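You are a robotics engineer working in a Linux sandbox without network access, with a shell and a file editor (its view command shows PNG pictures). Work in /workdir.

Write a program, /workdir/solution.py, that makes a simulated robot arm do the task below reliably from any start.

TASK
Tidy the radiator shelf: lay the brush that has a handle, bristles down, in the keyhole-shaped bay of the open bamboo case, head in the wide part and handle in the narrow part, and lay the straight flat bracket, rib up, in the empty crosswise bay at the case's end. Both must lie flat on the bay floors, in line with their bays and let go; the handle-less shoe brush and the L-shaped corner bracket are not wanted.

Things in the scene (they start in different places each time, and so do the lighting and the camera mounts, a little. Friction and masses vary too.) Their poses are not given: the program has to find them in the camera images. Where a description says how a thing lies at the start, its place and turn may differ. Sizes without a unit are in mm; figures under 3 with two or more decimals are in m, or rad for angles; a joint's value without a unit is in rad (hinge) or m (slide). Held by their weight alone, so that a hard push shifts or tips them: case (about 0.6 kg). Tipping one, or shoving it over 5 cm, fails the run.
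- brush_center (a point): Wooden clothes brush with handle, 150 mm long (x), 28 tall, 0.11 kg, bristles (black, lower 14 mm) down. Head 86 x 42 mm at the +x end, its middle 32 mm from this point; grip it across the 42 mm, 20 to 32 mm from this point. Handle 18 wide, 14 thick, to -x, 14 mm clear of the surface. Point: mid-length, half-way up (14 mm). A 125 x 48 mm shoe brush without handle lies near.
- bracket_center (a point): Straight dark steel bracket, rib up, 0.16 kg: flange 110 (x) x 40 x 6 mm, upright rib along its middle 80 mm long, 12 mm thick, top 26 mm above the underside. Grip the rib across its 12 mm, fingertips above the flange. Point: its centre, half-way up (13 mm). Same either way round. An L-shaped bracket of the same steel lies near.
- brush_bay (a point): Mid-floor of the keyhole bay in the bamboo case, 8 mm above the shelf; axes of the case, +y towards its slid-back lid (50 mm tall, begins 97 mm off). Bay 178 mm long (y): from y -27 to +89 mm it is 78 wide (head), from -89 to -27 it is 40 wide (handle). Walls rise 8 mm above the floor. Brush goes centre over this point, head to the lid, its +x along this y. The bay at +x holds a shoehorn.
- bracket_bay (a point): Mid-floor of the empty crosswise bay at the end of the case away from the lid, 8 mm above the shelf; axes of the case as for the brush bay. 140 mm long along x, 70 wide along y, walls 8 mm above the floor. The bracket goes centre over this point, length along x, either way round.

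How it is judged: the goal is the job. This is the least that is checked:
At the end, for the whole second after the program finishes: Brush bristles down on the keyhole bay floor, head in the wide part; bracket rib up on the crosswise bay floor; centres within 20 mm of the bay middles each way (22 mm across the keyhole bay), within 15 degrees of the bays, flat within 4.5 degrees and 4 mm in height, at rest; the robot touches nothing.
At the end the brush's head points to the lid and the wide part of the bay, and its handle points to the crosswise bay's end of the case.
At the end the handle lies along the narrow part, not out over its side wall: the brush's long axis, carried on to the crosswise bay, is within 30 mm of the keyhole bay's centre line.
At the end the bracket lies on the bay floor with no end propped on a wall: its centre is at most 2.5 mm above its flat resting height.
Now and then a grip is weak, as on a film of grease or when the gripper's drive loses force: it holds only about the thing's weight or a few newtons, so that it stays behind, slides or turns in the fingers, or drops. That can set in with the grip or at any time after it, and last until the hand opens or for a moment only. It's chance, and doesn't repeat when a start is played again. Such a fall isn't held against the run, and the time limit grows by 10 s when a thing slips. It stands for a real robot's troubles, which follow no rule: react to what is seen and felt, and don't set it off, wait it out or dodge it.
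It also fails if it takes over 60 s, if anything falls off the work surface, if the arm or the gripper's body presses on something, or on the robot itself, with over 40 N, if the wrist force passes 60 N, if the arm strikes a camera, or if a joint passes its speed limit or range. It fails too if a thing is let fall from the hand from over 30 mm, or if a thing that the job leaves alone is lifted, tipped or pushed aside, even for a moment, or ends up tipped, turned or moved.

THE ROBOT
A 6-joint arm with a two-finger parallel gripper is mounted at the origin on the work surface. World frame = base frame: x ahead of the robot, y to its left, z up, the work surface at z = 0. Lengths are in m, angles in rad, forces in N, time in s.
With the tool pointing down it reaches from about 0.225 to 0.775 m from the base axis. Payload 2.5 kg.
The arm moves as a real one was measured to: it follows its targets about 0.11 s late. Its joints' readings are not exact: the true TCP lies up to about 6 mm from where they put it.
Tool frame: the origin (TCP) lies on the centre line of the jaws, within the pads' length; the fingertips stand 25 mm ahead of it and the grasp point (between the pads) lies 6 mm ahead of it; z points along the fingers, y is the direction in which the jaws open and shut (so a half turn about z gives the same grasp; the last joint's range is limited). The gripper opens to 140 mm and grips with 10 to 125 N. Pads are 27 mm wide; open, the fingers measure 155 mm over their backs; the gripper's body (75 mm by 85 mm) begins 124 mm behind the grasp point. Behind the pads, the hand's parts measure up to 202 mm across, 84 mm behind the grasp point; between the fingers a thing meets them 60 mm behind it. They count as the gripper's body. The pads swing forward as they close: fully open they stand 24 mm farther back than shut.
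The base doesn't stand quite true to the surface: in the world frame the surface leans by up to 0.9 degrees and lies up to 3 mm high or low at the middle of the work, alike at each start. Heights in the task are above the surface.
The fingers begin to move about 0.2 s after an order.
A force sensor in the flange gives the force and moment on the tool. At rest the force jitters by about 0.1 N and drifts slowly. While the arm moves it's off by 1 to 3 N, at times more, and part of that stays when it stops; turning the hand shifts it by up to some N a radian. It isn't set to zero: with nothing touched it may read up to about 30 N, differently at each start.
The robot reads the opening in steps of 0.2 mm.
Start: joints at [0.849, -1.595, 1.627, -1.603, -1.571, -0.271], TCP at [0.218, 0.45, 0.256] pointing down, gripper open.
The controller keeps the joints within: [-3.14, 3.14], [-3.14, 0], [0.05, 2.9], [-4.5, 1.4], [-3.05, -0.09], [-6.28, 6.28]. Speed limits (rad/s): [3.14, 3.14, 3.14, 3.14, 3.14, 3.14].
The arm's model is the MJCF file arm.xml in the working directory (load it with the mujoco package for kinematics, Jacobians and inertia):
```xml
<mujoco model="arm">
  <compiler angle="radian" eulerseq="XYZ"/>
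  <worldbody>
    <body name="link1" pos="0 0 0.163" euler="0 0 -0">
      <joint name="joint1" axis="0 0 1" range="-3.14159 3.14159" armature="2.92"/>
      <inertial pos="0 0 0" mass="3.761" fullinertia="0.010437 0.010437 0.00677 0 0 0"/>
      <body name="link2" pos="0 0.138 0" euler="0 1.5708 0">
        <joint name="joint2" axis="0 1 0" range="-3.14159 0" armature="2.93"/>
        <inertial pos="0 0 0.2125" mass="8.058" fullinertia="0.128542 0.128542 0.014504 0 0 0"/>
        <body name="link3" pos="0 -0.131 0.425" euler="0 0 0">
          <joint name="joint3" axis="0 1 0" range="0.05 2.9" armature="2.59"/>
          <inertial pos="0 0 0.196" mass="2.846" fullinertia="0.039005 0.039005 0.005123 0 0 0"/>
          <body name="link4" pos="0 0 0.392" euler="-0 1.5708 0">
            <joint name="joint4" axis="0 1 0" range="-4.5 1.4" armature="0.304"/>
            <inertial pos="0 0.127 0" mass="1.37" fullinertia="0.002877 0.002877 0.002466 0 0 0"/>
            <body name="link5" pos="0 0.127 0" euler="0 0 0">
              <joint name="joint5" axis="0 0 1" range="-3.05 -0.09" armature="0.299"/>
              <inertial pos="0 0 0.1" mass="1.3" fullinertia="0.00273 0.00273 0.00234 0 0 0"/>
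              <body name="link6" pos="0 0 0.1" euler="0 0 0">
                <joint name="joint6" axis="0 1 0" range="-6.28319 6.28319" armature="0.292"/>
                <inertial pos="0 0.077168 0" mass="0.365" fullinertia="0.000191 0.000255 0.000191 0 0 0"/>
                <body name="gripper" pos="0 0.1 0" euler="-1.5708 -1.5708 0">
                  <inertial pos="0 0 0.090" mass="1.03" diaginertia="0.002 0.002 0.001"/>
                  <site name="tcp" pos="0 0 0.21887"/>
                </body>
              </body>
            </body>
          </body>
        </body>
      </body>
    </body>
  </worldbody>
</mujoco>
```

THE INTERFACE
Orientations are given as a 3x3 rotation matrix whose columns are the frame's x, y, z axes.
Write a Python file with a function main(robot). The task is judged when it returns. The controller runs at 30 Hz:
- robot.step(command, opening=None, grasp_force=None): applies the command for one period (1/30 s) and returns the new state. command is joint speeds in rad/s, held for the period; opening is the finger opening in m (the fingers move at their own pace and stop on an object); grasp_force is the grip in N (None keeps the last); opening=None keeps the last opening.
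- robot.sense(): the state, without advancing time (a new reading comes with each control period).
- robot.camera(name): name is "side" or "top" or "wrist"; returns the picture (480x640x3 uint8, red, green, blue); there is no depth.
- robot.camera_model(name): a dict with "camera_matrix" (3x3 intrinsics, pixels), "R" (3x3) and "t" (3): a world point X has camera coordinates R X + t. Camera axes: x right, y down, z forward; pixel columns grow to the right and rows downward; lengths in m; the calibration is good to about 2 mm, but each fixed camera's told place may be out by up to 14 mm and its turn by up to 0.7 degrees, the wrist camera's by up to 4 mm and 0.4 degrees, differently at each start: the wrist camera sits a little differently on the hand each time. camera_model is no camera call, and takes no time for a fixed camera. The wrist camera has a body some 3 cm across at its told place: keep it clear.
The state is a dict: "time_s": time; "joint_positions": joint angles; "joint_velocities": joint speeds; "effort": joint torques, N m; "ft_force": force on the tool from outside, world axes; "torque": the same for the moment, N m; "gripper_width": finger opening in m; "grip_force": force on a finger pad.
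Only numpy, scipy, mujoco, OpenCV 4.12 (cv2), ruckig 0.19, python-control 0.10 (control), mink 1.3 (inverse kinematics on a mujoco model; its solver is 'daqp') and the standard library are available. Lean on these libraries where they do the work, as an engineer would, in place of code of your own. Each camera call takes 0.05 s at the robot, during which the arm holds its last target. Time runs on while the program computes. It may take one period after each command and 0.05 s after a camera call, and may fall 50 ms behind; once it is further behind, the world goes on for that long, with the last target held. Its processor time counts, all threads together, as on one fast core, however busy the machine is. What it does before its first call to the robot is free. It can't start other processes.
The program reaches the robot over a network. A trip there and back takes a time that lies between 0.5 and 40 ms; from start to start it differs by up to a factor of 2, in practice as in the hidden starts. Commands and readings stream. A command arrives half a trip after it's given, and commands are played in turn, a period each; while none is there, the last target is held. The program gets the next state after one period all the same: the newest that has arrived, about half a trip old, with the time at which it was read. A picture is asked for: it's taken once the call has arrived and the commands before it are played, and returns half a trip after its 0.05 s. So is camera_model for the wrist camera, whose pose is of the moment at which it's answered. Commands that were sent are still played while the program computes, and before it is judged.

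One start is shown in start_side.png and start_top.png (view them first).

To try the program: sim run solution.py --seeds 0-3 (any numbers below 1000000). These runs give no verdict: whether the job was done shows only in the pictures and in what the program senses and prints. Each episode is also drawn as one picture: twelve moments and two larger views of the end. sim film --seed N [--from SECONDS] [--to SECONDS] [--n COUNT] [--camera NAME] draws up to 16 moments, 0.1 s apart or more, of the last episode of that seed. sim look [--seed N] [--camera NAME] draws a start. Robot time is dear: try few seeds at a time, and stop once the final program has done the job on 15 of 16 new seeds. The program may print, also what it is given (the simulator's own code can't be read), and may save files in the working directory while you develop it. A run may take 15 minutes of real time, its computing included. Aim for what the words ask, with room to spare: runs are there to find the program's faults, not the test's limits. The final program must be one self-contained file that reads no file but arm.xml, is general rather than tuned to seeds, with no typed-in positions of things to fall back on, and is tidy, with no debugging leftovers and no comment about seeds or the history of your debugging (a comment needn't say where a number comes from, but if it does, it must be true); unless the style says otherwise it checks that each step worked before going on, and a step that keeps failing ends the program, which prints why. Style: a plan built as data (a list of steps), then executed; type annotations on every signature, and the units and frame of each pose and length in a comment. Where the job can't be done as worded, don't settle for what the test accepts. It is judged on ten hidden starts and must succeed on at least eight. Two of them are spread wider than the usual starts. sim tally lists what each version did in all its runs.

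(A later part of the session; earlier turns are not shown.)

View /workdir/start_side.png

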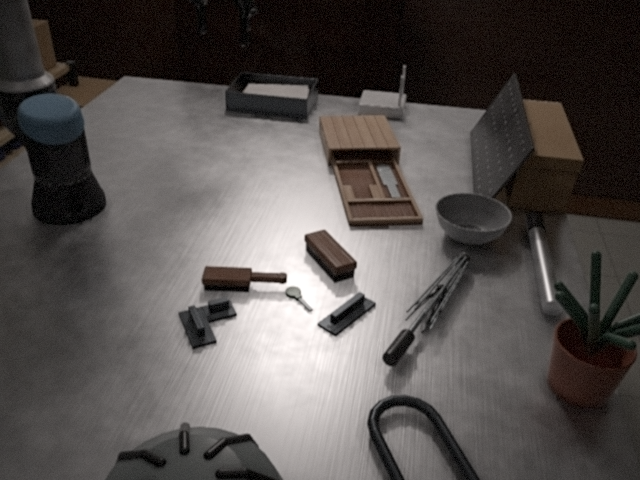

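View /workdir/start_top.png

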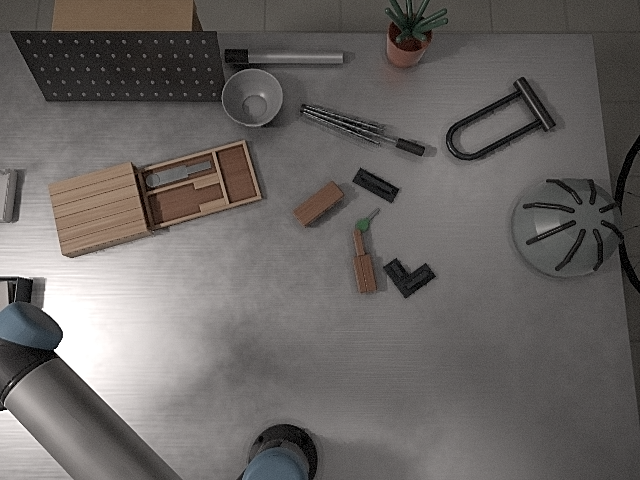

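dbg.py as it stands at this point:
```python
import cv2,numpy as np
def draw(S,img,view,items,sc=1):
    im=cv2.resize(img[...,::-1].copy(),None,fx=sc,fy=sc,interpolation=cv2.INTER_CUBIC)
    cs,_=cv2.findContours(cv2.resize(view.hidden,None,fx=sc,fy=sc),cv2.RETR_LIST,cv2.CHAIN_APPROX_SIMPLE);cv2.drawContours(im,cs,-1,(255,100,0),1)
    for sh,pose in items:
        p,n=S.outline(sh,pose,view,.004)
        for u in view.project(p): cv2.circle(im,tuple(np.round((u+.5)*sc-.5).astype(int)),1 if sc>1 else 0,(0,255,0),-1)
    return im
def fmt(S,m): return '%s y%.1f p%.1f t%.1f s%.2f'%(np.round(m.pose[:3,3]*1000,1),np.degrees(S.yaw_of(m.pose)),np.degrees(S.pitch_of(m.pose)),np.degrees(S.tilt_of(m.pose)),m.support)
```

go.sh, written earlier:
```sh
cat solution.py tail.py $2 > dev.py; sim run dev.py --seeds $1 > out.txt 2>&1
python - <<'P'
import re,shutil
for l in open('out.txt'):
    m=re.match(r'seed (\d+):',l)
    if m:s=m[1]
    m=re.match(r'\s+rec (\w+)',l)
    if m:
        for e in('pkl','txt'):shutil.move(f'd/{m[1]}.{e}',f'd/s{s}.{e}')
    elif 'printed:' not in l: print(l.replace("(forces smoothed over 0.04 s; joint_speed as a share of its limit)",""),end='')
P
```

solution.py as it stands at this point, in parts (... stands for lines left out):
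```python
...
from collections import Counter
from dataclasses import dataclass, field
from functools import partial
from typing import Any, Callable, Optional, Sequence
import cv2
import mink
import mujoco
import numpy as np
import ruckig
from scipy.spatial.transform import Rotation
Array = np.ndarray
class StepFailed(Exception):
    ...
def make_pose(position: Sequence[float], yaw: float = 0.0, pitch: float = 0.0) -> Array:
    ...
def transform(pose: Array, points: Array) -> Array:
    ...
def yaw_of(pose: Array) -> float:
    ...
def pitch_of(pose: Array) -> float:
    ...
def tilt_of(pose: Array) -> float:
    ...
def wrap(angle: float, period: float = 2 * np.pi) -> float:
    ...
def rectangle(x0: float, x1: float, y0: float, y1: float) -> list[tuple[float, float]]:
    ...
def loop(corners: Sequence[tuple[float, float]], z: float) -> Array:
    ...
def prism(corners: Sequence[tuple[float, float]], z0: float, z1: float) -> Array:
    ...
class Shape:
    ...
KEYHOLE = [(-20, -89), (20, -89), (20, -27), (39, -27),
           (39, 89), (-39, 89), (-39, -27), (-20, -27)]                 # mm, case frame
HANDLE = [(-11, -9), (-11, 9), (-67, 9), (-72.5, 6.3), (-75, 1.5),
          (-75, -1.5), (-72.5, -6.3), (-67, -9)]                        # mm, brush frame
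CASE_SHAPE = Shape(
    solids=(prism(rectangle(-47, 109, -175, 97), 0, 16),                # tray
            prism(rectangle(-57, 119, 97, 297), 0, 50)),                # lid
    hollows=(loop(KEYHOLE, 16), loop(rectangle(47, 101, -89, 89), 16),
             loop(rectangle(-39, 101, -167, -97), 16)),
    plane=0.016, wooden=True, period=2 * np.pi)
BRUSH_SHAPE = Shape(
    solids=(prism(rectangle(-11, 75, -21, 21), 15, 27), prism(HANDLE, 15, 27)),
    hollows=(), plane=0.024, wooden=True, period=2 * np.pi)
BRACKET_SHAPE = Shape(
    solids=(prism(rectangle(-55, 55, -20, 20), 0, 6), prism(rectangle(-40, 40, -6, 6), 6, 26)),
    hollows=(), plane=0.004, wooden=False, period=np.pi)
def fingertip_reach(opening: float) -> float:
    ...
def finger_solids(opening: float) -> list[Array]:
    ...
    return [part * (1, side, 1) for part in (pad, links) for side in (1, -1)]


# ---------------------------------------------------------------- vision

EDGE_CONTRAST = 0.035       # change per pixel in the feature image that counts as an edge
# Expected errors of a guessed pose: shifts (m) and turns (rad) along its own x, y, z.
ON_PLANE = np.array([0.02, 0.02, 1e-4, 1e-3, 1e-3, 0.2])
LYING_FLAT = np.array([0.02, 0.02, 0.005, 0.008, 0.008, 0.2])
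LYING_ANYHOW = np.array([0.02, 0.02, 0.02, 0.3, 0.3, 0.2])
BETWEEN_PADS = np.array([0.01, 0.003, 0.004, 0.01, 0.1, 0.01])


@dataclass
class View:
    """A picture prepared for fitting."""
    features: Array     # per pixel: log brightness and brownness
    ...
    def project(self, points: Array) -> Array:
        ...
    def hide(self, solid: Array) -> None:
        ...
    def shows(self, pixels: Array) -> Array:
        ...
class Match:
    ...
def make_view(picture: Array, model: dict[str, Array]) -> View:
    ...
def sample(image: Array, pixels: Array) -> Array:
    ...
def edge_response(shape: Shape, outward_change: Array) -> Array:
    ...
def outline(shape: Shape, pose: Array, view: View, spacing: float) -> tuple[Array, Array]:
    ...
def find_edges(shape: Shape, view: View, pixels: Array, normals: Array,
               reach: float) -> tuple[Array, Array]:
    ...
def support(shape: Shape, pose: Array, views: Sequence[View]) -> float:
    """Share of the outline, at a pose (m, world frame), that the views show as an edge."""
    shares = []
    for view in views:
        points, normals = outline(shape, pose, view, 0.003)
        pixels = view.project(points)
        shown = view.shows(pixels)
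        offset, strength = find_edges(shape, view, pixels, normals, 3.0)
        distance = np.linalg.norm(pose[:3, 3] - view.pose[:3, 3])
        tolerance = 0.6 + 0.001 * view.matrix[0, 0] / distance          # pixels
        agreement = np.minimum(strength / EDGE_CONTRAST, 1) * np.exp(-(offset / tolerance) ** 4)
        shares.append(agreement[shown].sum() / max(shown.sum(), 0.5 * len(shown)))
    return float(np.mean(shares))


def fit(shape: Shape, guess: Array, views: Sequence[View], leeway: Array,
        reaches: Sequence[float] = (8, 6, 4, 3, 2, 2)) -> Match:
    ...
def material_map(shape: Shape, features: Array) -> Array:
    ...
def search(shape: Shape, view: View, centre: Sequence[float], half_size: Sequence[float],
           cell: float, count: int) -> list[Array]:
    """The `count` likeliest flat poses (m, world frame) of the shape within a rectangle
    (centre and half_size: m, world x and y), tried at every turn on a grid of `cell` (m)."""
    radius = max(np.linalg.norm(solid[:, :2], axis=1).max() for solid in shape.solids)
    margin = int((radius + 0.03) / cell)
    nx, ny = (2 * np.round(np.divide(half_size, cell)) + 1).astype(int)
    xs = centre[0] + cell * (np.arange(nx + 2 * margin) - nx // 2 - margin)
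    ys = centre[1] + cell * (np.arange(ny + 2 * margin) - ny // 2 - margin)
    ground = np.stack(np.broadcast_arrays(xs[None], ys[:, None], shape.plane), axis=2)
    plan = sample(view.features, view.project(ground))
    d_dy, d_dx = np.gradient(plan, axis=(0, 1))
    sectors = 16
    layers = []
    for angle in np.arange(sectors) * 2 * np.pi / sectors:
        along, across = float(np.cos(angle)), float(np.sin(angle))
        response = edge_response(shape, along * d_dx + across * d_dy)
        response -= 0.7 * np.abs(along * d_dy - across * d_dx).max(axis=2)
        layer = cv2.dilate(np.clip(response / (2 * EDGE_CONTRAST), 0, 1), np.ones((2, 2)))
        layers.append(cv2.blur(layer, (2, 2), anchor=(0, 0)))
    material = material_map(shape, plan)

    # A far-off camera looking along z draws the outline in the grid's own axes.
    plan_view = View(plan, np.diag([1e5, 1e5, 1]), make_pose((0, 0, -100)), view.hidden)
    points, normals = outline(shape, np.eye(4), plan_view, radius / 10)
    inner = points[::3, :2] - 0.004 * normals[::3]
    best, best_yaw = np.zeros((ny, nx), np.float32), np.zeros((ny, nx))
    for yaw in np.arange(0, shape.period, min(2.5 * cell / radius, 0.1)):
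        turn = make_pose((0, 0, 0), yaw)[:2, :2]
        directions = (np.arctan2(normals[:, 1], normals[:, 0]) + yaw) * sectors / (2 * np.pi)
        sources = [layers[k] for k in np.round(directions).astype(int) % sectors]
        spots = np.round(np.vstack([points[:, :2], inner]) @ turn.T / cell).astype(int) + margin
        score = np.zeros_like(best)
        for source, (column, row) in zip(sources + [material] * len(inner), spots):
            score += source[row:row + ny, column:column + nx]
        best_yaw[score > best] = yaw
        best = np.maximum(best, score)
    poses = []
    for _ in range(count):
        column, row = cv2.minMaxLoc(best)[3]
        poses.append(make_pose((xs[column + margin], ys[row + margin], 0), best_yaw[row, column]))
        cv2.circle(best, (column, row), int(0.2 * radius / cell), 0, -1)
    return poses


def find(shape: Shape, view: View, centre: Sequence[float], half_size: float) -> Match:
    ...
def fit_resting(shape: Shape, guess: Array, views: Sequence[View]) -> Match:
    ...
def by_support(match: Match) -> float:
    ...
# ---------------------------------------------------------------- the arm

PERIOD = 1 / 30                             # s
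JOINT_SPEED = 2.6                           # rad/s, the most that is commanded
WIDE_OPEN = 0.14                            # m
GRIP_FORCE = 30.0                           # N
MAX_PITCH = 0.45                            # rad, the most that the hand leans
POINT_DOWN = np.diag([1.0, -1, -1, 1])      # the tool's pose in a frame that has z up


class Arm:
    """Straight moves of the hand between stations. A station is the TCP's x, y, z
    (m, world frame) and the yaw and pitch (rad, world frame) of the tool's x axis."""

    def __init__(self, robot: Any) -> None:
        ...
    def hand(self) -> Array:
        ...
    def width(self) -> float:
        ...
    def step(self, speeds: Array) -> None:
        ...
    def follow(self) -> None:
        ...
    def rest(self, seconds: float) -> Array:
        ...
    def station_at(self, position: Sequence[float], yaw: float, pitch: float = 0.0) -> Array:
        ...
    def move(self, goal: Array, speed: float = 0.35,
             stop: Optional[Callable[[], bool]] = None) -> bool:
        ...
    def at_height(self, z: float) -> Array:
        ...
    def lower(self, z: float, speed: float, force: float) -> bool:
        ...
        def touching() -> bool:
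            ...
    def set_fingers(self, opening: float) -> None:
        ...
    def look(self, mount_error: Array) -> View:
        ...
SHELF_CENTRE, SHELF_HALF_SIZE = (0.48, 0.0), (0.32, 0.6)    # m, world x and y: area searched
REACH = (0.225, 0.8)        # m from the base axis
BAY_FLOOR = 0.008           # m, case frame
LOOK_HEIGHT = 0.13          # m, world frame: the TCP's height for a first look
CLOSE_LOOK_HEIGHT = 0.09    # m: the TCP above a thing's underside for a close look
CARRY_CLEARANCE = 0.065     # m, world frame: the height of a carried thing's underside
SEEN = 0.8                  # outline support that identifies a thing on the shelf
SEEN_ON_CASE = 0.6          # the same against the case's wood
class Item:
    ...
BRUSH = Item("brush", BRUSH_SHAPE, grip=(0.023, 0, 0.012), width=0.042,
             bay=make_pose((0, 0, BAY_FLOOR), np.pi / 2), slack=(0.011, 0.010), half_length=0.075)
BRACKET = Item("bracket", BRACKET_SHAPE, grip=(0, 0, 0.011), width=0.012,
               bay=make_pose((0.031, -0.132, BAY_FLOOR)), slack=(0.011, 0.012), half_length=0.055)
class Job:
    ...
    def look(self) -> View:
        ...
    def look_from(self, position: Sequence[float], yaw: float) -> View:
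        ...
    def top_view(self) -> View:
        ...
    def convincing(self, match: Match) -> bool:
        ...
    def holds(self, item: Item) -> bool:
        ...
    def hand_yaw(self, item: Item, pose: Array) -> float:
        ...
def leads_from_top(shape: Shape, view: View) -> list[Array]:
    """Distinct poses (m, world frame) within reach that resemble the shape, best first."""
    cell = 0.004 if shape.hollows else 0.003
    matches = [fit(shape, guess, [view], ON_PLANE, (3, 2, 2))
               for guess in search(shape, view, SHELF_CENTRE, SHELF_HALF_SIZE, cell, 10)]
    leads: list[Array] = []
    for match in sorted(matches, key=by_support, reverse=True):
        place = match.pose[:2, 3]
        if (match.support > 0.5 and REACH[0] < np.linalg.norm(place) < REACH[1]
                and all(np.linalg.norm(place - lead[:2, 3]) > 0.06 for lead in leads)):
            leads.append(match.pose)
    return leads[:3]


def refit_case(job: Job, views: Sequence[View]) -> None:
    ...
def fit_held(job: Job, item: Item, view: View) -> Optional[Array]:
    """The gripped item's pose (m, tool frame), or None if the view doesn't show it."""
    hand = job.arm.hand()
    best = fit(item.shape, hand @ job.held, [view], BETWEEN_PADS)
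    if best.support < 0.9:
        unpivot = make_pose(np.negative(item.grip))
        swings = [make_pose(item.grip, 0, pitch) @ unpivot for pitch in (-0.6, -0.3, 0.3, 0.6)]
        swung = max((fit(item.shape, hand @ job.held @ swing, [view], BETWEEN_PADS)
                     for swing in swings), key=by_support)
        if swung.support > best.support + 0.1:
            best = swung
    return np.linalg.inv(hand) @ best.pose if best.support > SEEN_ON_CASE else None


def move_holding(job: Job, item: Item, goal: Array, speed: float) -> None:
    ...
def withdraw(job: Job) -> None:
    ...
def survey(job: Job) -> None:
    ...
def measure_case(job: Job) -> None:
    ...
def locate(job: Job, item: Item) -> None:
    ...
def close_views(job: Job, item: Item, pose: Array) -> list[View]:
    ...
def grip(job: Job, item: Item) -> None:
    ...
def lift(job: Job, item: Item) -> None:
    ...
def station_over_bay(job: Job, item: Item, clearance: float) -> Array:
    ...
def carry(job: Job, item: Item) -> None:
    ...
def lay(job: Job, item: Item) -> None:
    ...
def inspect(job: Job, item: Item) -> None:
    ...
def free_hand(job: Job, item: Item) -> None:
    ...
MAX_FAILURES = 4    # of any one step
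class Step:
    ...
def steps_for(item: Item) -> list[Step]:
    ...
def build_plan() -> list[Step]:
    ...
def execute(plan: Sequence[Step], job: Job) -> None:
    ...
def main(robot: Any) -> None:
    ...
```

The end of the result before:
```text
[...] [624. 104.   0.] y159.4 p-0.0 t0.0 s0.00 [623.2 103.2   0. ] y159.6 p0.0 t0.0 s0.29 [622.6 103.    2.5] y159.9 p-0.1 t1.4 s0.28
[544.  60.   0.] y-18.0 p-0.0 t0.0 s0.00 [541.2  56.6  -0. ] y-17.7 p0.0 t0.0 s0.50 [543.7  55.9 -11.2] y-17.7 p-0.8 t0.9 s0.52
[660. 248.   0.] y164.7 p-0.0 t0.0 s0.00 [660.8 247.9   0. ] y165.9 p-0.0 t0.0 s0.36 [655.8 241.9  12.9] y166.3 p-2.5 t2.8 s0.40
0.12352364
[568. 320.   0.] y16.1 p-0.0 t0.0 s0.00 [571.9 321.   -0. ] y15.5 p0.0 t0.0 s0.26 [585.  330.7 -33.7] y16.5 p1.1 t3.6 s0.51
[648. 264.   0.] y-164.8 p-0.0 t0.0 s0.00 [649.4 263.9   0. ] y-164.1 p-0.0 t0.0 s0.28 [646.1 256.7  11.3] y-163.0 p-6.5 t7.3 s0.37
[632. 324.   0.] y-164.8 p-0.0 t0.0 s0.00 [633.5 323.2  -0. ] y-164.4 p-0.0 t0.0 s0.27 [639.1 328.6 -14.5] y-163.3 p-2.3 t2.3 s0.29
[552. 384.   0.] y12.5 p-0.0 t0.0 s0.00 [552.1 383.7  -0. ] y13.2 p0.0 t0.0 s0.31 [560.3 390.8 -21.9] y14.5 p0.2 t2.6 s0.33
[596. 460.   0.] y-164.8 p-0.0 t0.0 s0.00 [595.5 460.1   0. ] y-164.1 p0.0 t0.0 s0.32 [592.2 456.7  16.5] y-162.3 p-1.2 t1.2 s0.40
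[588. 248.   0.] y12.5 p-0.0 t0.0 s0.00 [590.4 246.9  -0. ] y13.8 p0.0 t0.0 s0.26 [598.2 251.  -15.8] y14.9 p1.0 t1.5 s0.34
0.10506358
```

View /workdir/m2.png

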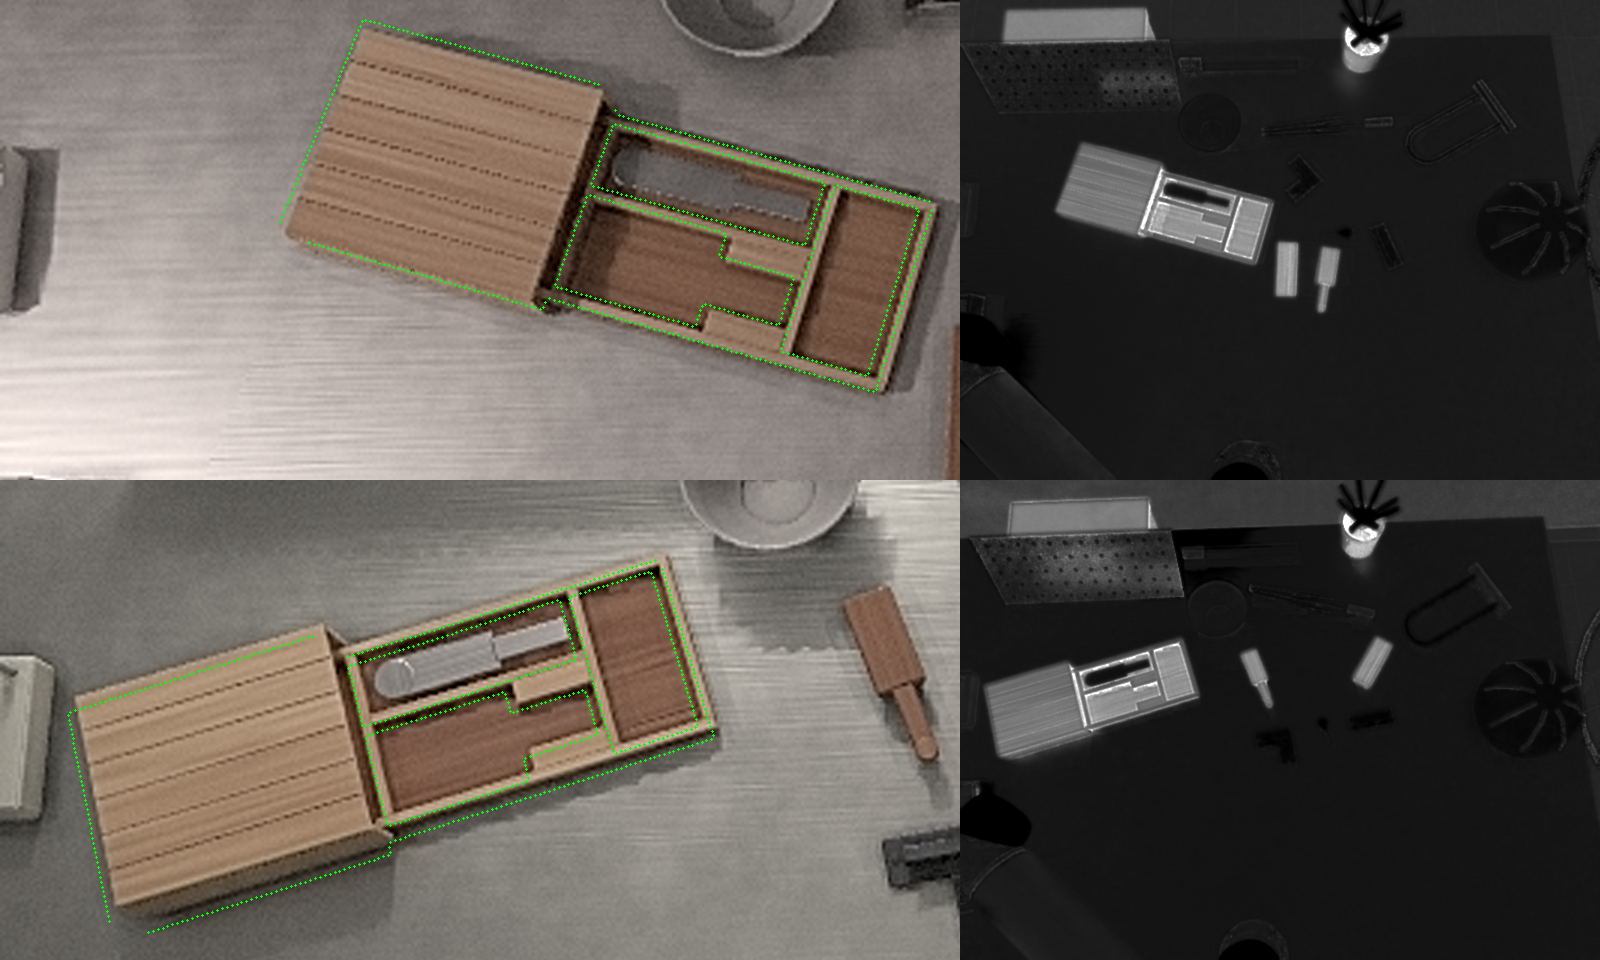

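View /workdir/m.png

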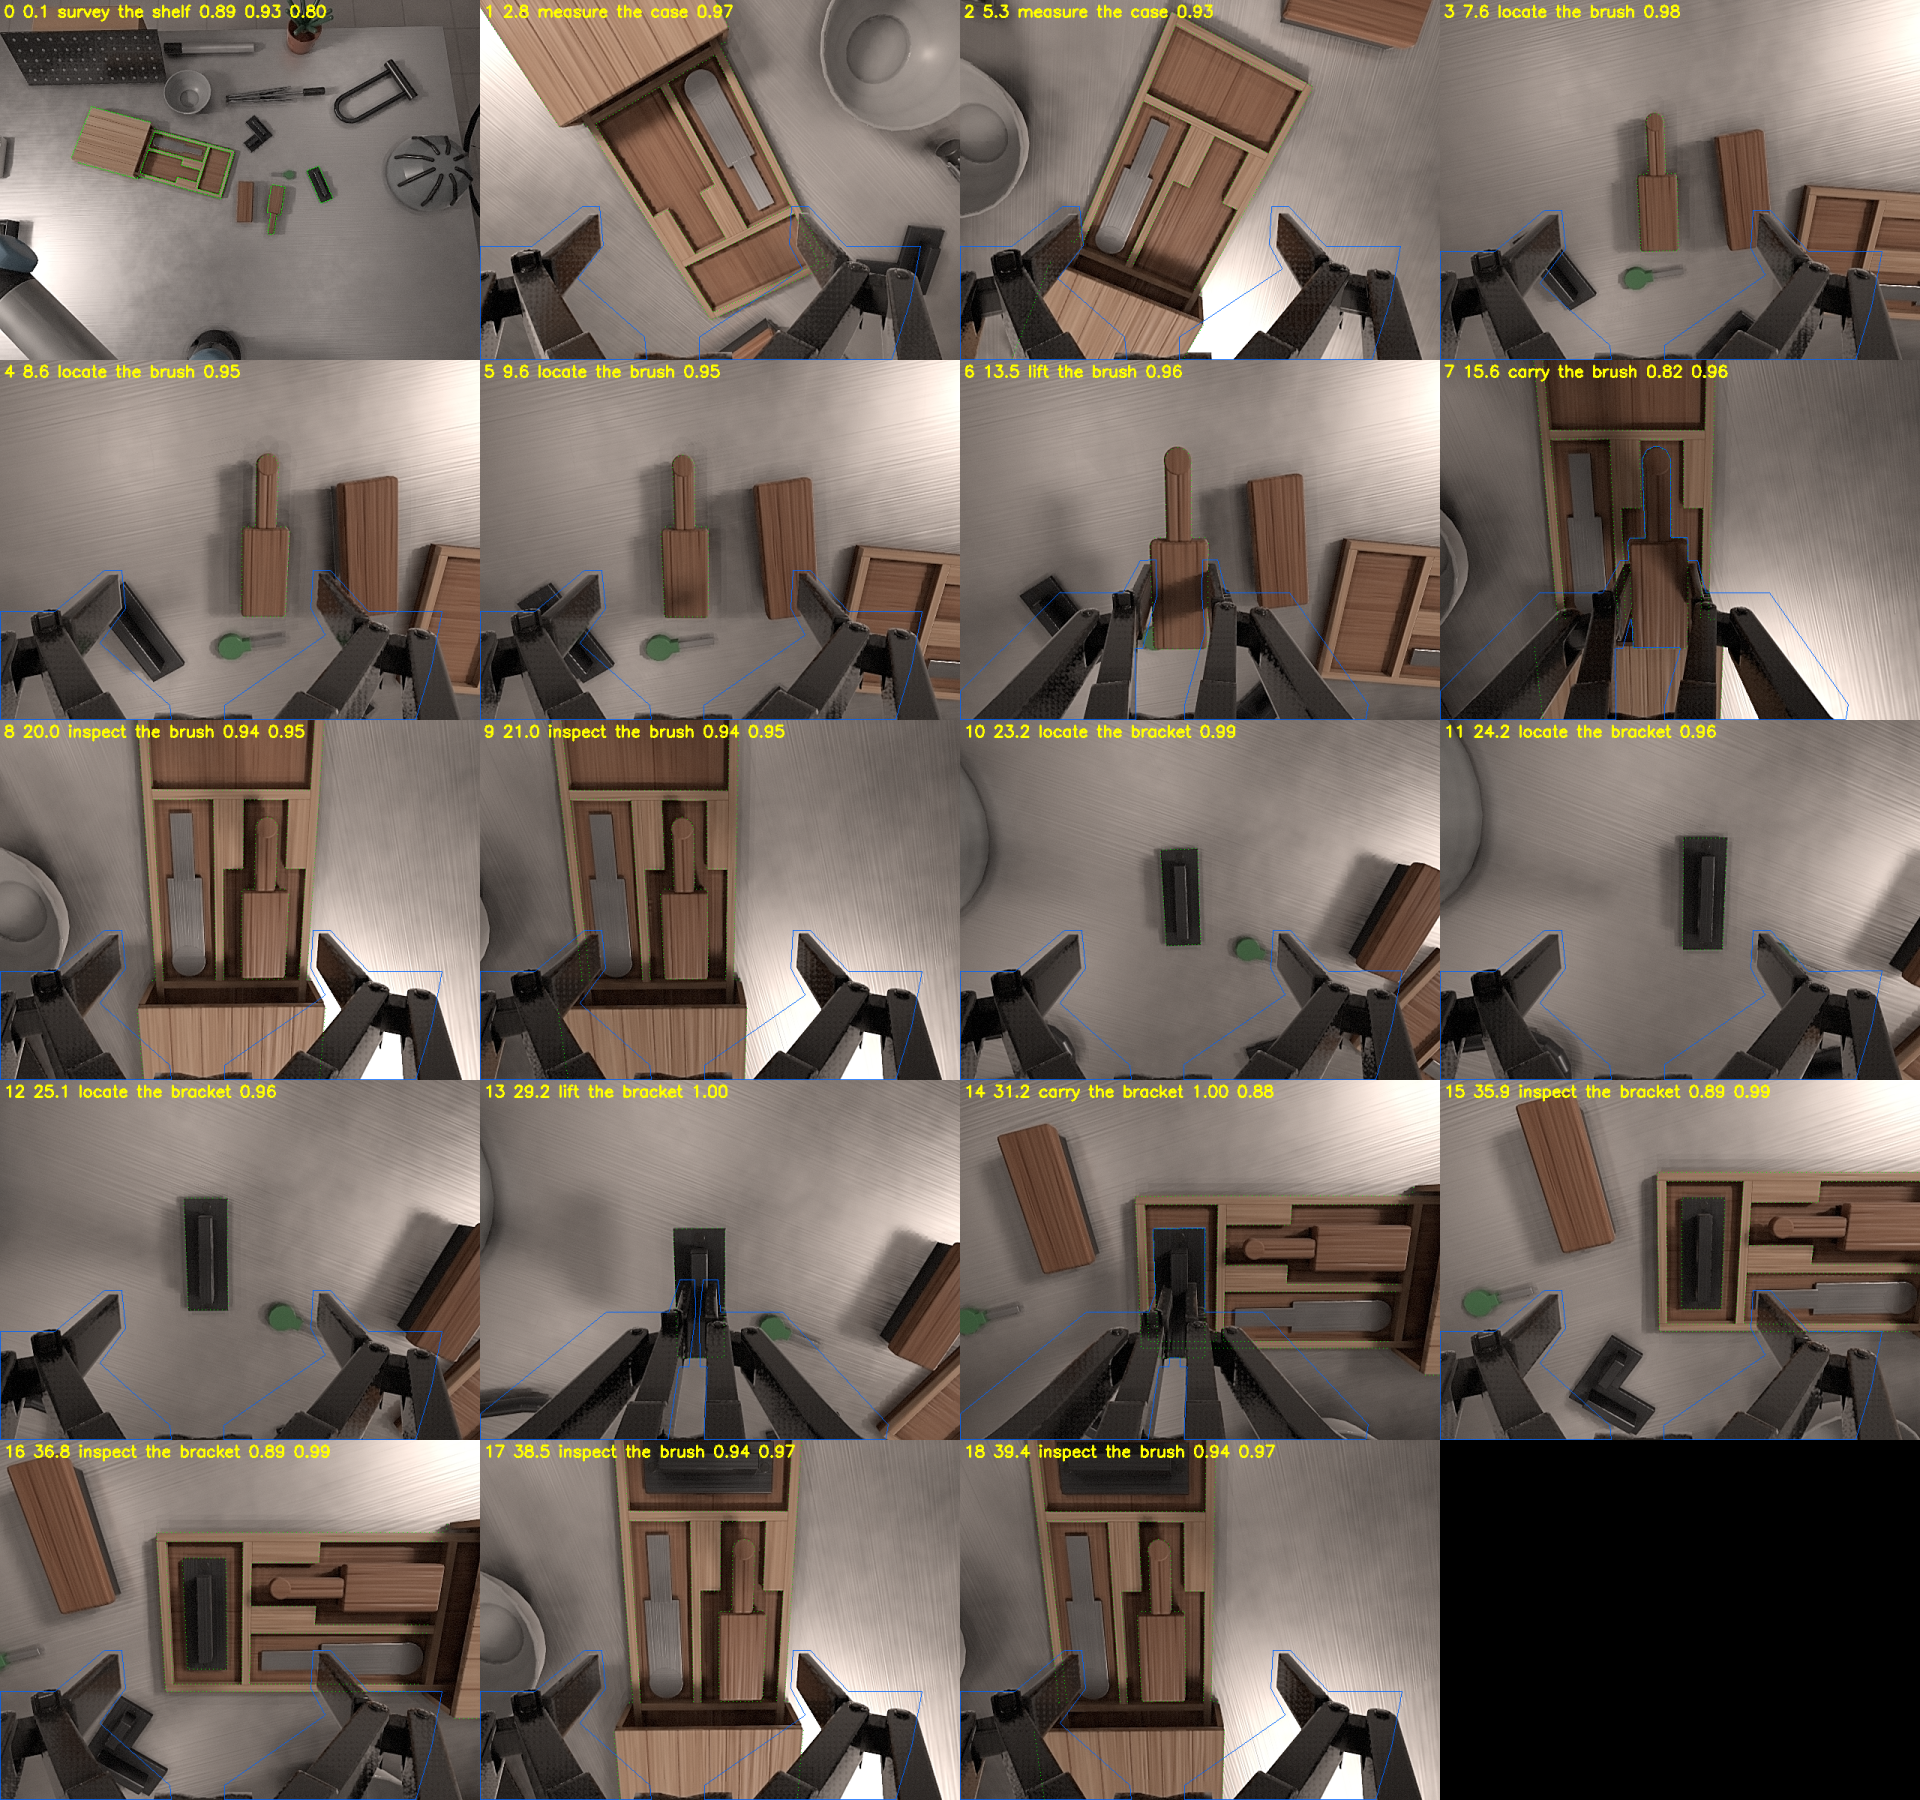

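```bash
cd /workdir; python - <<'E'
s=open('solution.py').read()
def R(a,b):
    global s
    assert s.count(a)==1,a
    s=s.replace(a,b)
R("""    # A far-off camera looking along z draws the outline in the grid's own axes.
    plan_view = View(plan, np.diag([1e5, 1e5, 1]), make_pose((0, 0, -100)), view.hidden)
    points, normals = outline(shape, np.eye(4), plan_view, radius / 10)
    inner = points[::3, :2] - 0.004 * normals[::3]
""","""    # A camera far overhead draws the outline in the grid's own axes. Edges well above the
    # shape's plane are shifted by parallax, so only the colour inside them is used.
    overhead = View(plan, np.diag([1e5, -1e5, 1]), make_pose((0, 0, 100)) @ POINT_DOWN, view.hidden)
    points, normals = outline(shape, np.eye(4), overhead, radius / 12)
    level = np.abs(points[:, 2] - shape.plane) < 0.01
    inner = (points[:, :2] - np.where(level, 0.004, 0.02)[:, None] * normals)[::3]
    points, normals = points[level], normals[level]
""")
R("POINT_DOWN = np.diag([1.0, -1, -1, 1])      # the tool's pose in a frame that has z up\n","")
R("geometry\n\n","geometry\n\nPOINT_DOWN = np.diag([1.0, -1, -1, 1])      # turns a frame with z up into one with z down\n\n\n")
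R("ON_PLANE = np.array([0.02, 0.02, 1e-4, 1e-3, 1e-3, 0.2])\n","")
R("ON_PLANE, (3, 2, 2))","LYING_FLAT, (4, 3, 3, 2, 2))")
R("0.6 + 0.001 * view.matrix[0, 0] / distance ","1.0 + 0.0007 * view.matrix[0, 0] / distance")
R("BETWEEN_PADS = np.array([0.01, 0.003, 0.004, 0.01, 0.1, 0.01])","HELD_FAST = np.array([0.001, 0.003, 0.0003, 0.005, 0.003, 0.01])\nSLIPPED = np.array([0.01, 0.003, 0.004, 0.01, 0.1, 0.01])")
a=s.index("    best = fit(item.shape, hand @ job.held, [view], BETWEEN_PADS)");b=s.index("    return np.linalg.inv(hand) @ best.pose")
s=s[:a]+"""    fast = fit(item.shape, hand @ job.held, [view], HELD_FAST)
    unpivot = make_pose(np.negative(item.grip))
    swings = [make_pose(item.grip, 0, pitch) @ unpivot for pitch in np.linspace(-0.75, 0.75, 7)]
    slipped = max((fit(item.shape, hand @ job.held @ swing, [view], SLIPPED) for swing in swings),
                  key=by_support)
    best = slipped if slipped.support > fast.support + 0.1 else fast
"""+s[b:]
open('solution.py','w').write(s)
E
for s in $(seq 7 26); do sim look --seed $s --camera top; done | tail -1
cat > t3.py <<'E'
import solution as S,pickle,glob,re
from dbg import *
cam=pickle.load(open('d/s0.pkl','rb'))[0][0]['cam'];I=[]
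for f in sorted(glob.glob('pics/look_*.png'),key=lambda f:int(re.findall(r'\d+',f)[0])):
    if f.endswith('_7.png'):continue
    img=cv2.imread(f)[...,::-1];v=S.make_view(img,cam);it=[];o=f
    for sh in(S.CASE_SHAPE,S.BRUSH_SHAPE,S.BRACKET_SHAPE):
        L=S.leads_from_top(sh,v);o+=' | '+' '.join('%.2f'%S.support(sh,p,[v]) for p in L)
        if L:it.append((sh,L[0]))
    print(o);I.append(draw(S,img,v,it)[100:340,20:500])
while len(I)%4:I.append(I[0]*0)
cv2.imwrite('m.jpg',np.vstack([np.hstack(I[i:i+4]) for i in range(0,len(I),4)]))
E
python t3.py
```

View /workdir/m.jpg

```text
picture: /workdir/pics/look_27.png
pics/look_1.png | 0.81 | 0.92 0.59 0.52 | 0.94 0.73 0.56
pics/look_2.png | 0.94 0.52 | 0.97 0.68 0.64 | 0.93 0.72 0.68
pics/look_3.png | 0.89 0.53 | 0.92 0.69 0.66 | 0.98 0.73
pics/look_4.png | 0.91 0.59 0.58 | 0.90 0.65 0.62 | 0.95
pics/look_5.png | 0.84 | 0.93 0.76 0.62 | 0.93 0.83 0.65
pics/look_6.png | 0.95 0.63 0.54 | 0.89 0.76 0.59 | 0.98 0.73 0.61
pics/look_8.png | 0.96 0.57 0.51 | 0.93 0.68 0.60 | 0.96 0.64
pics/look_9.png | 0.96 0.60 0.54 | 0.95 0.72 0.62 | 0.98 0.73 0.64
pics/look_10.png | 0.82 | 0.83 0.73 0.58 | 0.93 0.69
pics/look_11.png | 0.97 0.61 0.53 | 0.97 0.68 0.59 | 0.97 0.75
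pics/look_12.png | 0.89 0.52 0.50 | 0.97 0.63 0.60 | 0.96
pics/look_13.png | 0.87 0.51 | 0.93 0.66 0.59 | 0.98 0.71
pics/look_14.png | 0.89 0.54 0.52 | 0.94 0.80 0.60 | 0.99
pics/look_15.png | 0.82 0.51 | 0.98 0.68 0.58 | 0.99 0.76
pics/look_16.png | 0.86 | 0.91 0.68 0.64 | 0.99 0.75
pics/look_17.png | 0.74 | 0.95 0.72 0.61 | 0.94 0.66
pics/look_18.png | 0.97 0.64 0.58 | 0.95 0.62 0.58 | 1.00 0.70
pics/look_19.png | 0.89 0.54 0.53 | 0.94 0.71 0.66 | 0.99
pics/look_20.png | 0.94 0.56 0.55 | 0.96 0.64 0.62 | 0.98 0.77 0.61
pics/look_21.png | 0.91 0.54 0.50 | 0.88 0.67 0.63 | 0.97 0.73 0.70
pics/look_22.png | 0.97 0.58 0.57 | 0.99 0.68 0.59 | 0.99 0.72
pics/look_23.png | 0.97 0.64 0.52 | 0.97 0.63 0.60 | 1.00 0.72
pics/look_24.png | 0.86 0.51 | 0.88 0.66 0.56 | 0.95 0.77 0.58
pics/look_25.png | 0.94 0.57 0.54 | 0.97 0.71 0.62 | 0.98 0.73 0.72
pics/look_26.png | 0.87 0.52 | 0.92 0.74 0.62 | 0.98 0.69 0.67
pics/look_27.png | 0.90 0.57 | 0.94 0.66 0.58 | 0.96 0.63
```

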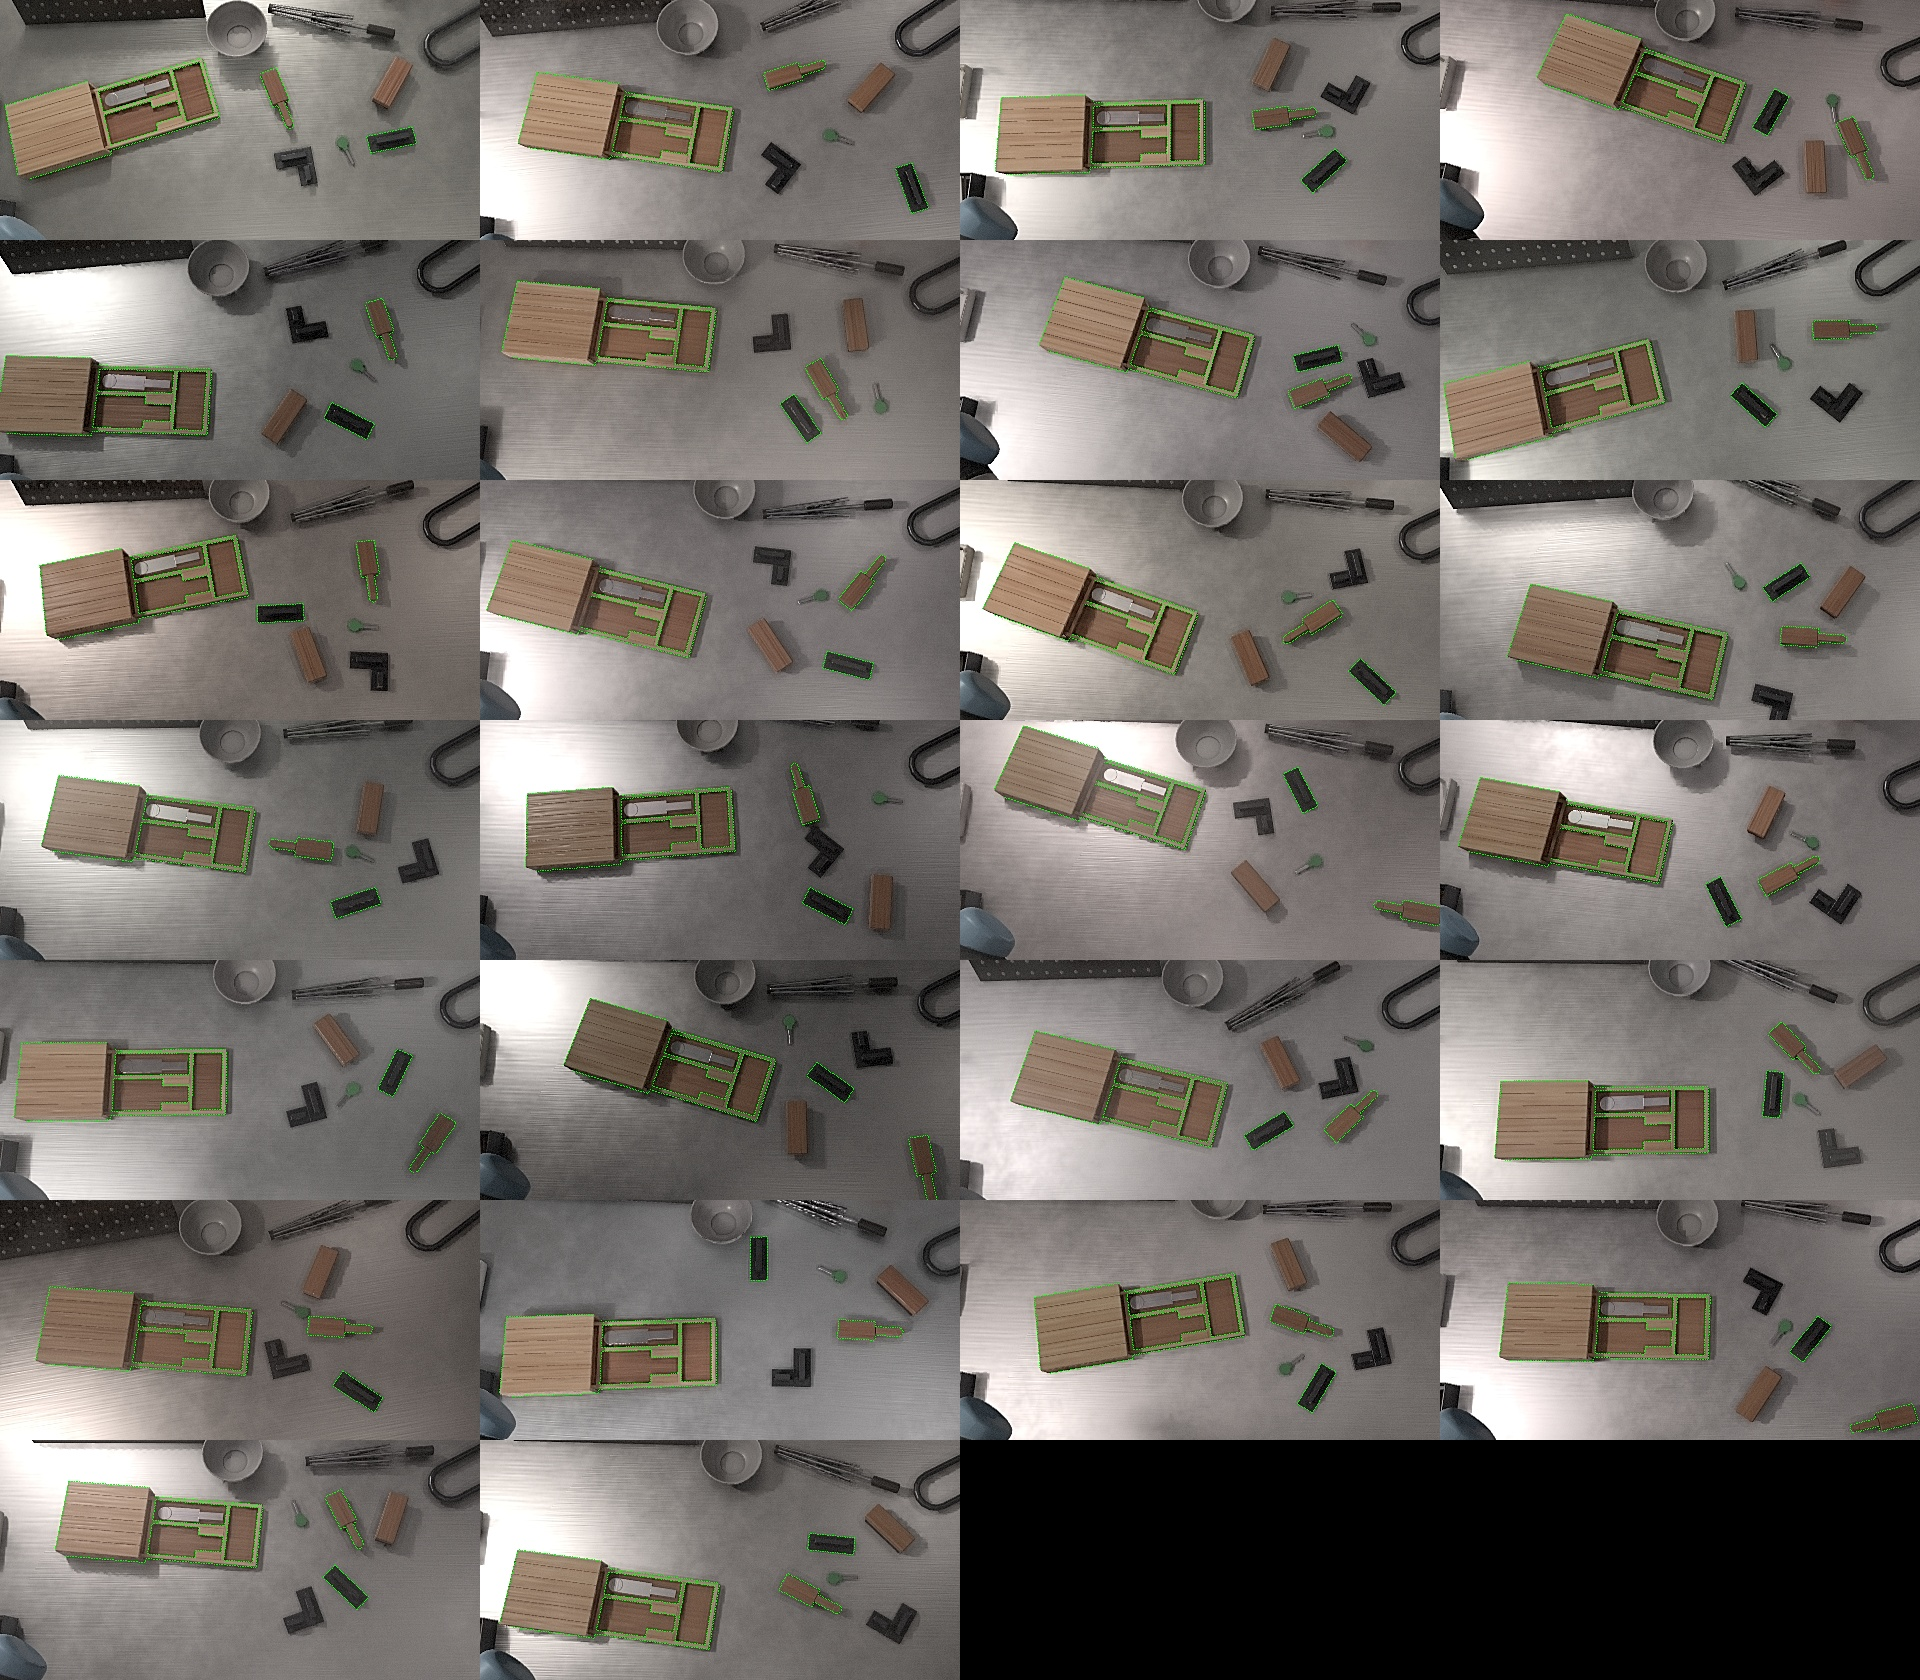

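```bash
cd /workdir; sh go.sh 1,15,18,22; for s in 1 15 18 22; do echo == $s; cat d/s$s.txt; done
```

```text
seed 1: ran (41.92 s, 2.18 s of it while the program computed)
  peaks : {'wrist_N': 8.09, 'joint_speed': 0.57}
    brush is in its bay: -0.2 mm along, -0.2 mm across, 1.2 mm up, turned -0.2 deg, tilted 0.6 deg
    bracket is in its bay: -1.5 mm along, 0.1 mm across, 1.0 mm up, turned -0.1 deg, tilted 0.3 deg
    brush is in its bay: 1.1 mm along, -1.8 mm across, 2.2 mm up, turned -0.3 deg, tilted 4.2 deg
    The brush and the bracket are put away.
seed 15: ran (50.86 s, 2.27 s of it while the program computed)
  peaks : {'wrist_N': 10.47, 'joint_speed': 0.71}
    14.0 s: 'lift the brush' failed: it slipped out of the fingers
    brush is in its bay: 0.6 mm along, -0.1 mm across, -0.0 mm up, turned 0.2 deg, tilted 0.8 deg
    bracket is in its bay: 0.1 mm along, -0.7 mm across, 0.7 mm up, turned -0.8 deg, tilted 0.6 deg
    brush is in its bay: 0.7 mm along, -0.1 mm across, 0.2 mm up, turned 0.2 deg, tilted 0.9 deg
    The brush and the bracket are put away.
seed 18: ran (40.34 s, 2.21 s of it while the program computed)
  peaks : {'wrist_N': 13.2, 'joint_speed': 0.69}
    brush is in its bay: 2.7 mm along, 0.8 mm across, -0.3 mm up, turned -0.2 deg, tilted 0.6 deg
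    bracket is in its bay: -1.3 mm along, 0.1 mm across, -0.6 mm up, turned -0.4 deg, tilted 0.3 deg
    brush is in its bay: 2.7 mm along, 0.7 mm across, -0.2 mm up, turned -0.2 deg, tilted 0.7 deg
    The brush and the bracket are put away.
seed 22: ran (39.83 s, 2.17 s of it while the program computed)
  peaks : {'wrist_N': 12.86, 'joint_speed': 0.77}
    brush is in its bay: -0.6 mm along, 0.1 mm across, 0.4 mm up, turned -0.1 deg, tilted 0.6 deg
    bracket is in its bay: -0.9 mm along, -1.8 mm across, -0.5 mm up, turned 0.7 deg, tilted 1.0 deg
    brush is in its bay: -0.9 mm along, 0.2 mm across, 0.9 mm up, turned -0.1 deg, tilted 0.8 deg
    The brush and the bracket are put away.
seed 1 drawn, picture: /workdir/pics/film_11_1.png
seed 15 drawn, picture: /workdir/pics/film_11_15.png
seed 18 drawn, picture: /workdir/pics/film_11_18.png
seed 22 drawn, picture: /workdir/pics/film_11_22.png
4 run
== 1
0.0 survey the shelf
0.1 measure the case
   mount [2.2 1.7 0. ] [591.8 295.4  -1.2] y16.1 p-0.3 t0.4 s0.90
5.3 locate the brush
   match [626.4 -34.4  -4.9] y19.7 p-0.1 t0.1 s0.96 True
   match [624.9 -34.7  -4.9] y19.7 p0.1 t0.1 s0.93 True
9.6 grip the brush
   lower (0.03, 6.0) False left mm 0.0
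12.4 lift the brush
   held shift [-0.6 -0.2 -0. ] y0.1 p-0.0 t0.1 s0.93 w 0.040530000000000004 F 30.7
13.5 carry the brush
   held shift [ 0.3 -0.6  0.1] y0.2 p-0.0 t0.0 s0.92 w 0.040530000000000004 F 30.7
15.6 lay the brush
   lower (0.03, 8.0) False left mm 0.0
   lower (0.01, 5.0) True left mm 4.3
19.6 inspect the brush
   match [591.8 295.4   7.8] y105.9 p-0.0 t0.3 s0.88 True
21.3 locate the bracket
   match [ 514.5 -301.9   -4.3] y100.0 p-0.1 t0.1 s1.00 True
   match [ 514.1 -301.7   -4.7] y100.0 p-0.1 t0.1 s0.94 True
25.8 grip the bracket
   lower (0.03, 6.0) False left mm 0.0
28.6 lift the bracket
   held shift [ 0.9 -0.3 -0. ] y-0.2 p-0.0 t0.0 s0.97 w 0.010229 F 31.1
29.8 carry the bracket
   held shift [ 0.1 -0.   0. ] y0.3 p0.0 t0.0 s1.00 w 0.010229 F 31.1
32.4 lay the bracket
   lower (0.03, 8.0) False left mm 0.0
   lower (0.01, 5.0) True left mm 6.4
36.1 inspect the bracket
   match [654.  175.1   7.2] y16.0 p-0.2 t0.2 s0.97 True
37.9 inspect the brush
   match [593.  297.1   8.9] y105.9 p-1.7 t4.9 s0.89 True
== 15
0.0 survey the shelf
0.1 measure the case
   mount [0.8 2.9 0. ] [620.1 275.6   0.8] y-15.1 p-0.1 t0.4 s0.99
5.4 locate the brush
   match [ 393.2 -411.6   -6.7] y-97.6 p0.0 t0.1 s0.99 True
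   match [ 392.9 -409.7   -5.8] y-97.8 p-0.2 t0.2 s0.94 True
10.4 grip the brush
   lower (0.03, 6.0) False left mm 0.0
13.2 lift the brush
14.0 free the hand of the brush
15.4 locate the brush
   match [ 393.  -411.3   -6.8] y-98.0 p-0.0 t0.0 s0.99 True
   match [ 392.8 -409.9   -5.7] y-97.8 p-0.2 t0.2 s0.94 True
18.1 grip the brush
   lower (0.03, 6.0) False left mm 0.0
21.0 lift the brush
   held shift [-0.4  0.1 -0. ] y0.1 p-0.0 t0.1 s0.95 w 0.040530000000000004 F 30.7
22.1 carry the brush
   held shift [-0.3 -0.7  0.1] y0.2 p-0.0 t0.0 s0.89 w 0.040530000000000004 F 30.7
25.7 lay the brush
   lower (0.03, 8.0) False left mm 0.0
   lower (0.01, 5.0) True left mm 4.5
29.7 inspect the brush
   match [620.4 276.1   8.4] y75.0 p-0.1 t0.1 s0.91 True
31.4 locate the bracket
   match [ 688.2 -157.5    0.2] y27.9 p0.0 t0.0 s1.00 True
   match [ 687.6 -157.7   -0.4] y27.9 p-0.1 t0.1 s0.88 True
35.5 grip the bracket
   lower (0.03, 6.0) False left mm 0.0
38.4 lift the bracket
   held shift [ 0.1 -0.  -0. ] y-0.1 p0.0 t0.0 s1.00 w 0.010036 F 31.5
39.4 carry the bracket
   held shift [ 0.  -0.2 -0. ] y-0.1 p-0.0 t0.0 s0.99 w 0.010036 F 31.5
41.3 lay the bracket
   lower (0.03, 8.0) False left mm 0.0
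   lower (0.01, 5.0) True left mm 6.8
45.0 inspect the bracket
   match [613.3 138.9   9. ] y-16.0 p-0.1 t0.1 s0.85 True
46.8 inspect the brush
   match [620.3 276.3   8.7] y75.0 p-0.0 t0.1 s0.87 True
== 18
0.0 survey the shelf
0.1 measure the case
   mount [ 2.2 -1.8  0. ] [537.9 146.6   0.3] y-15.1 p-0.1 t0.2 s0.93
5.2 locate the brush
   match [ 336.6 -404.3   -1.2] y10.8 p3.6 t4.7 s0.96 True
   match [ 337.  -402.8   -5.1] y11.1 p-0.0 t0.2 s0.92 True
9.8 grip the brush
   lower (0.03, 6.0) False left mm 0.0
12.6 lift the brush
   held shift [ 0.3 -0.2  0. ] y-0.0 p-0.0 t0.1 s0.94 w 0.040530000000000004 F 30.8
13.7 carry the brush
   held shift [-1.7 -1.3  6.7] y0.5 p3.2 t3.2 s0.83 w 0.040530000000000004 F 30.7
16.7 lay the brush
   lower (0.03, 8.0) False left mm 0.0
   lower (0.01, 5.0) True left mm 11.1
19.9 inspect the brush
   match [538.1 149.7   8. ] y74.6 p-0.1 t0.2 s0.95 True
21.7 locate the bracket
   match [ 544.4 -186.1   -0.9] y55.5 p0.0 t0.1 s1.00 True
   match [ 544.  -186.1   -0.5] y55.5 p-0.0 t0.0 s0.99 True
25.4 grip the bracket
   lower (0.03, 6.0) False left mm 0.0
28.3 lift the bracket
   held shift [ 0.9 -0.3 -0. ] y-0.2 p0.0 t0.0 s1.00 w 0.010036 F 31.2
29.4 carry the bracket
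   held shift [ 0.1 -0.6 -0.1] y-0.1 p-0.0 t0.0 s0.96 w 0.010036 F 31.2
30.8 lay the bracket
   lower (0.03, 8.0) False left mm 0.0
   lower (0.01, 5.0) True left mm 6.7
34.5 inspect the bracket
   match [530.5  10.5   7.5] y-15.6 p-0.4 t0.4 s0.97 True
36.3 inspect the brush
   match [538.1 149.8   8.1] y74.6 p-0.2 t0.3 s0.95 True
== 22
0.0 survey the shelf
0.1 measure the case
   mount [ 1.2 -1.9  0. ] [436.3 256.5  -5. ] y5.9 p-0.2 t0.6 s0.95
4.9 locate the brush
   match [ 547.1 -273.    -9.7] y90.9 p0.1 t0.1 s0.94 True
   match [ 547.3 -273.2   -8.7] y90.8 p0.1 t0.1 s0.91 True
9.5 grip the brush
   lower (0.03, 6.0) False left mm 0.0
12.3 lift the brush
   held shift [ 0.8 -0.4  0.1] y0.2 p-0.0 t0.1 s0.91 w 0.040723 F 30.6
13.4 carry the brush
   held shift [-0.  -0.2  0. ] y-0.3 p-0.0 t0.0 s0.90 w 0.040723 F 30.6
16.3 lay the brush
   lower (0.03, 8.0) False left mm 0.0
   lower (0.01, 5.0) True left mm 3.3
20.3 inspect the brush
   match [436.6 256.7   4.3] y95.9 p0.0 t0.1 s0.87 True
22.1 locate the bracket
   match [720.2  -1.   -4.6] y4.7 p-0.0 t0.0 s0.99 True
   match [720.   -0.5  -4.2] y4.5 p-0.0 t0.0 s0.98 True
25.6 grip the bracket
   lower (0.03, 6.0) False left mm 0.0
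28.5 lift the bracket
   held shift [-1.2  0.4 -0. ] y-0.1 p-0.0 t0.0 s0.99 w 0.010422 F 31.1
29.6 carry the bracket
   held shift [ 4.9  0.8 13. ] y0.1 p-13.9 t13.9 s0.98 w 0.010615 F 27.3
31.3 lay the bracket
   lower (0.03, 8.0) True left mm 12.6
33.8 inspect the bracket
   match [478.4 126.1   4. ] y6.7 p0.0 t0.1 s0.99 True
35.8 inspect the brush
   match [436.5 256.6   4.7] y95.9 p-0.0 t0.1 s0.85 True
```

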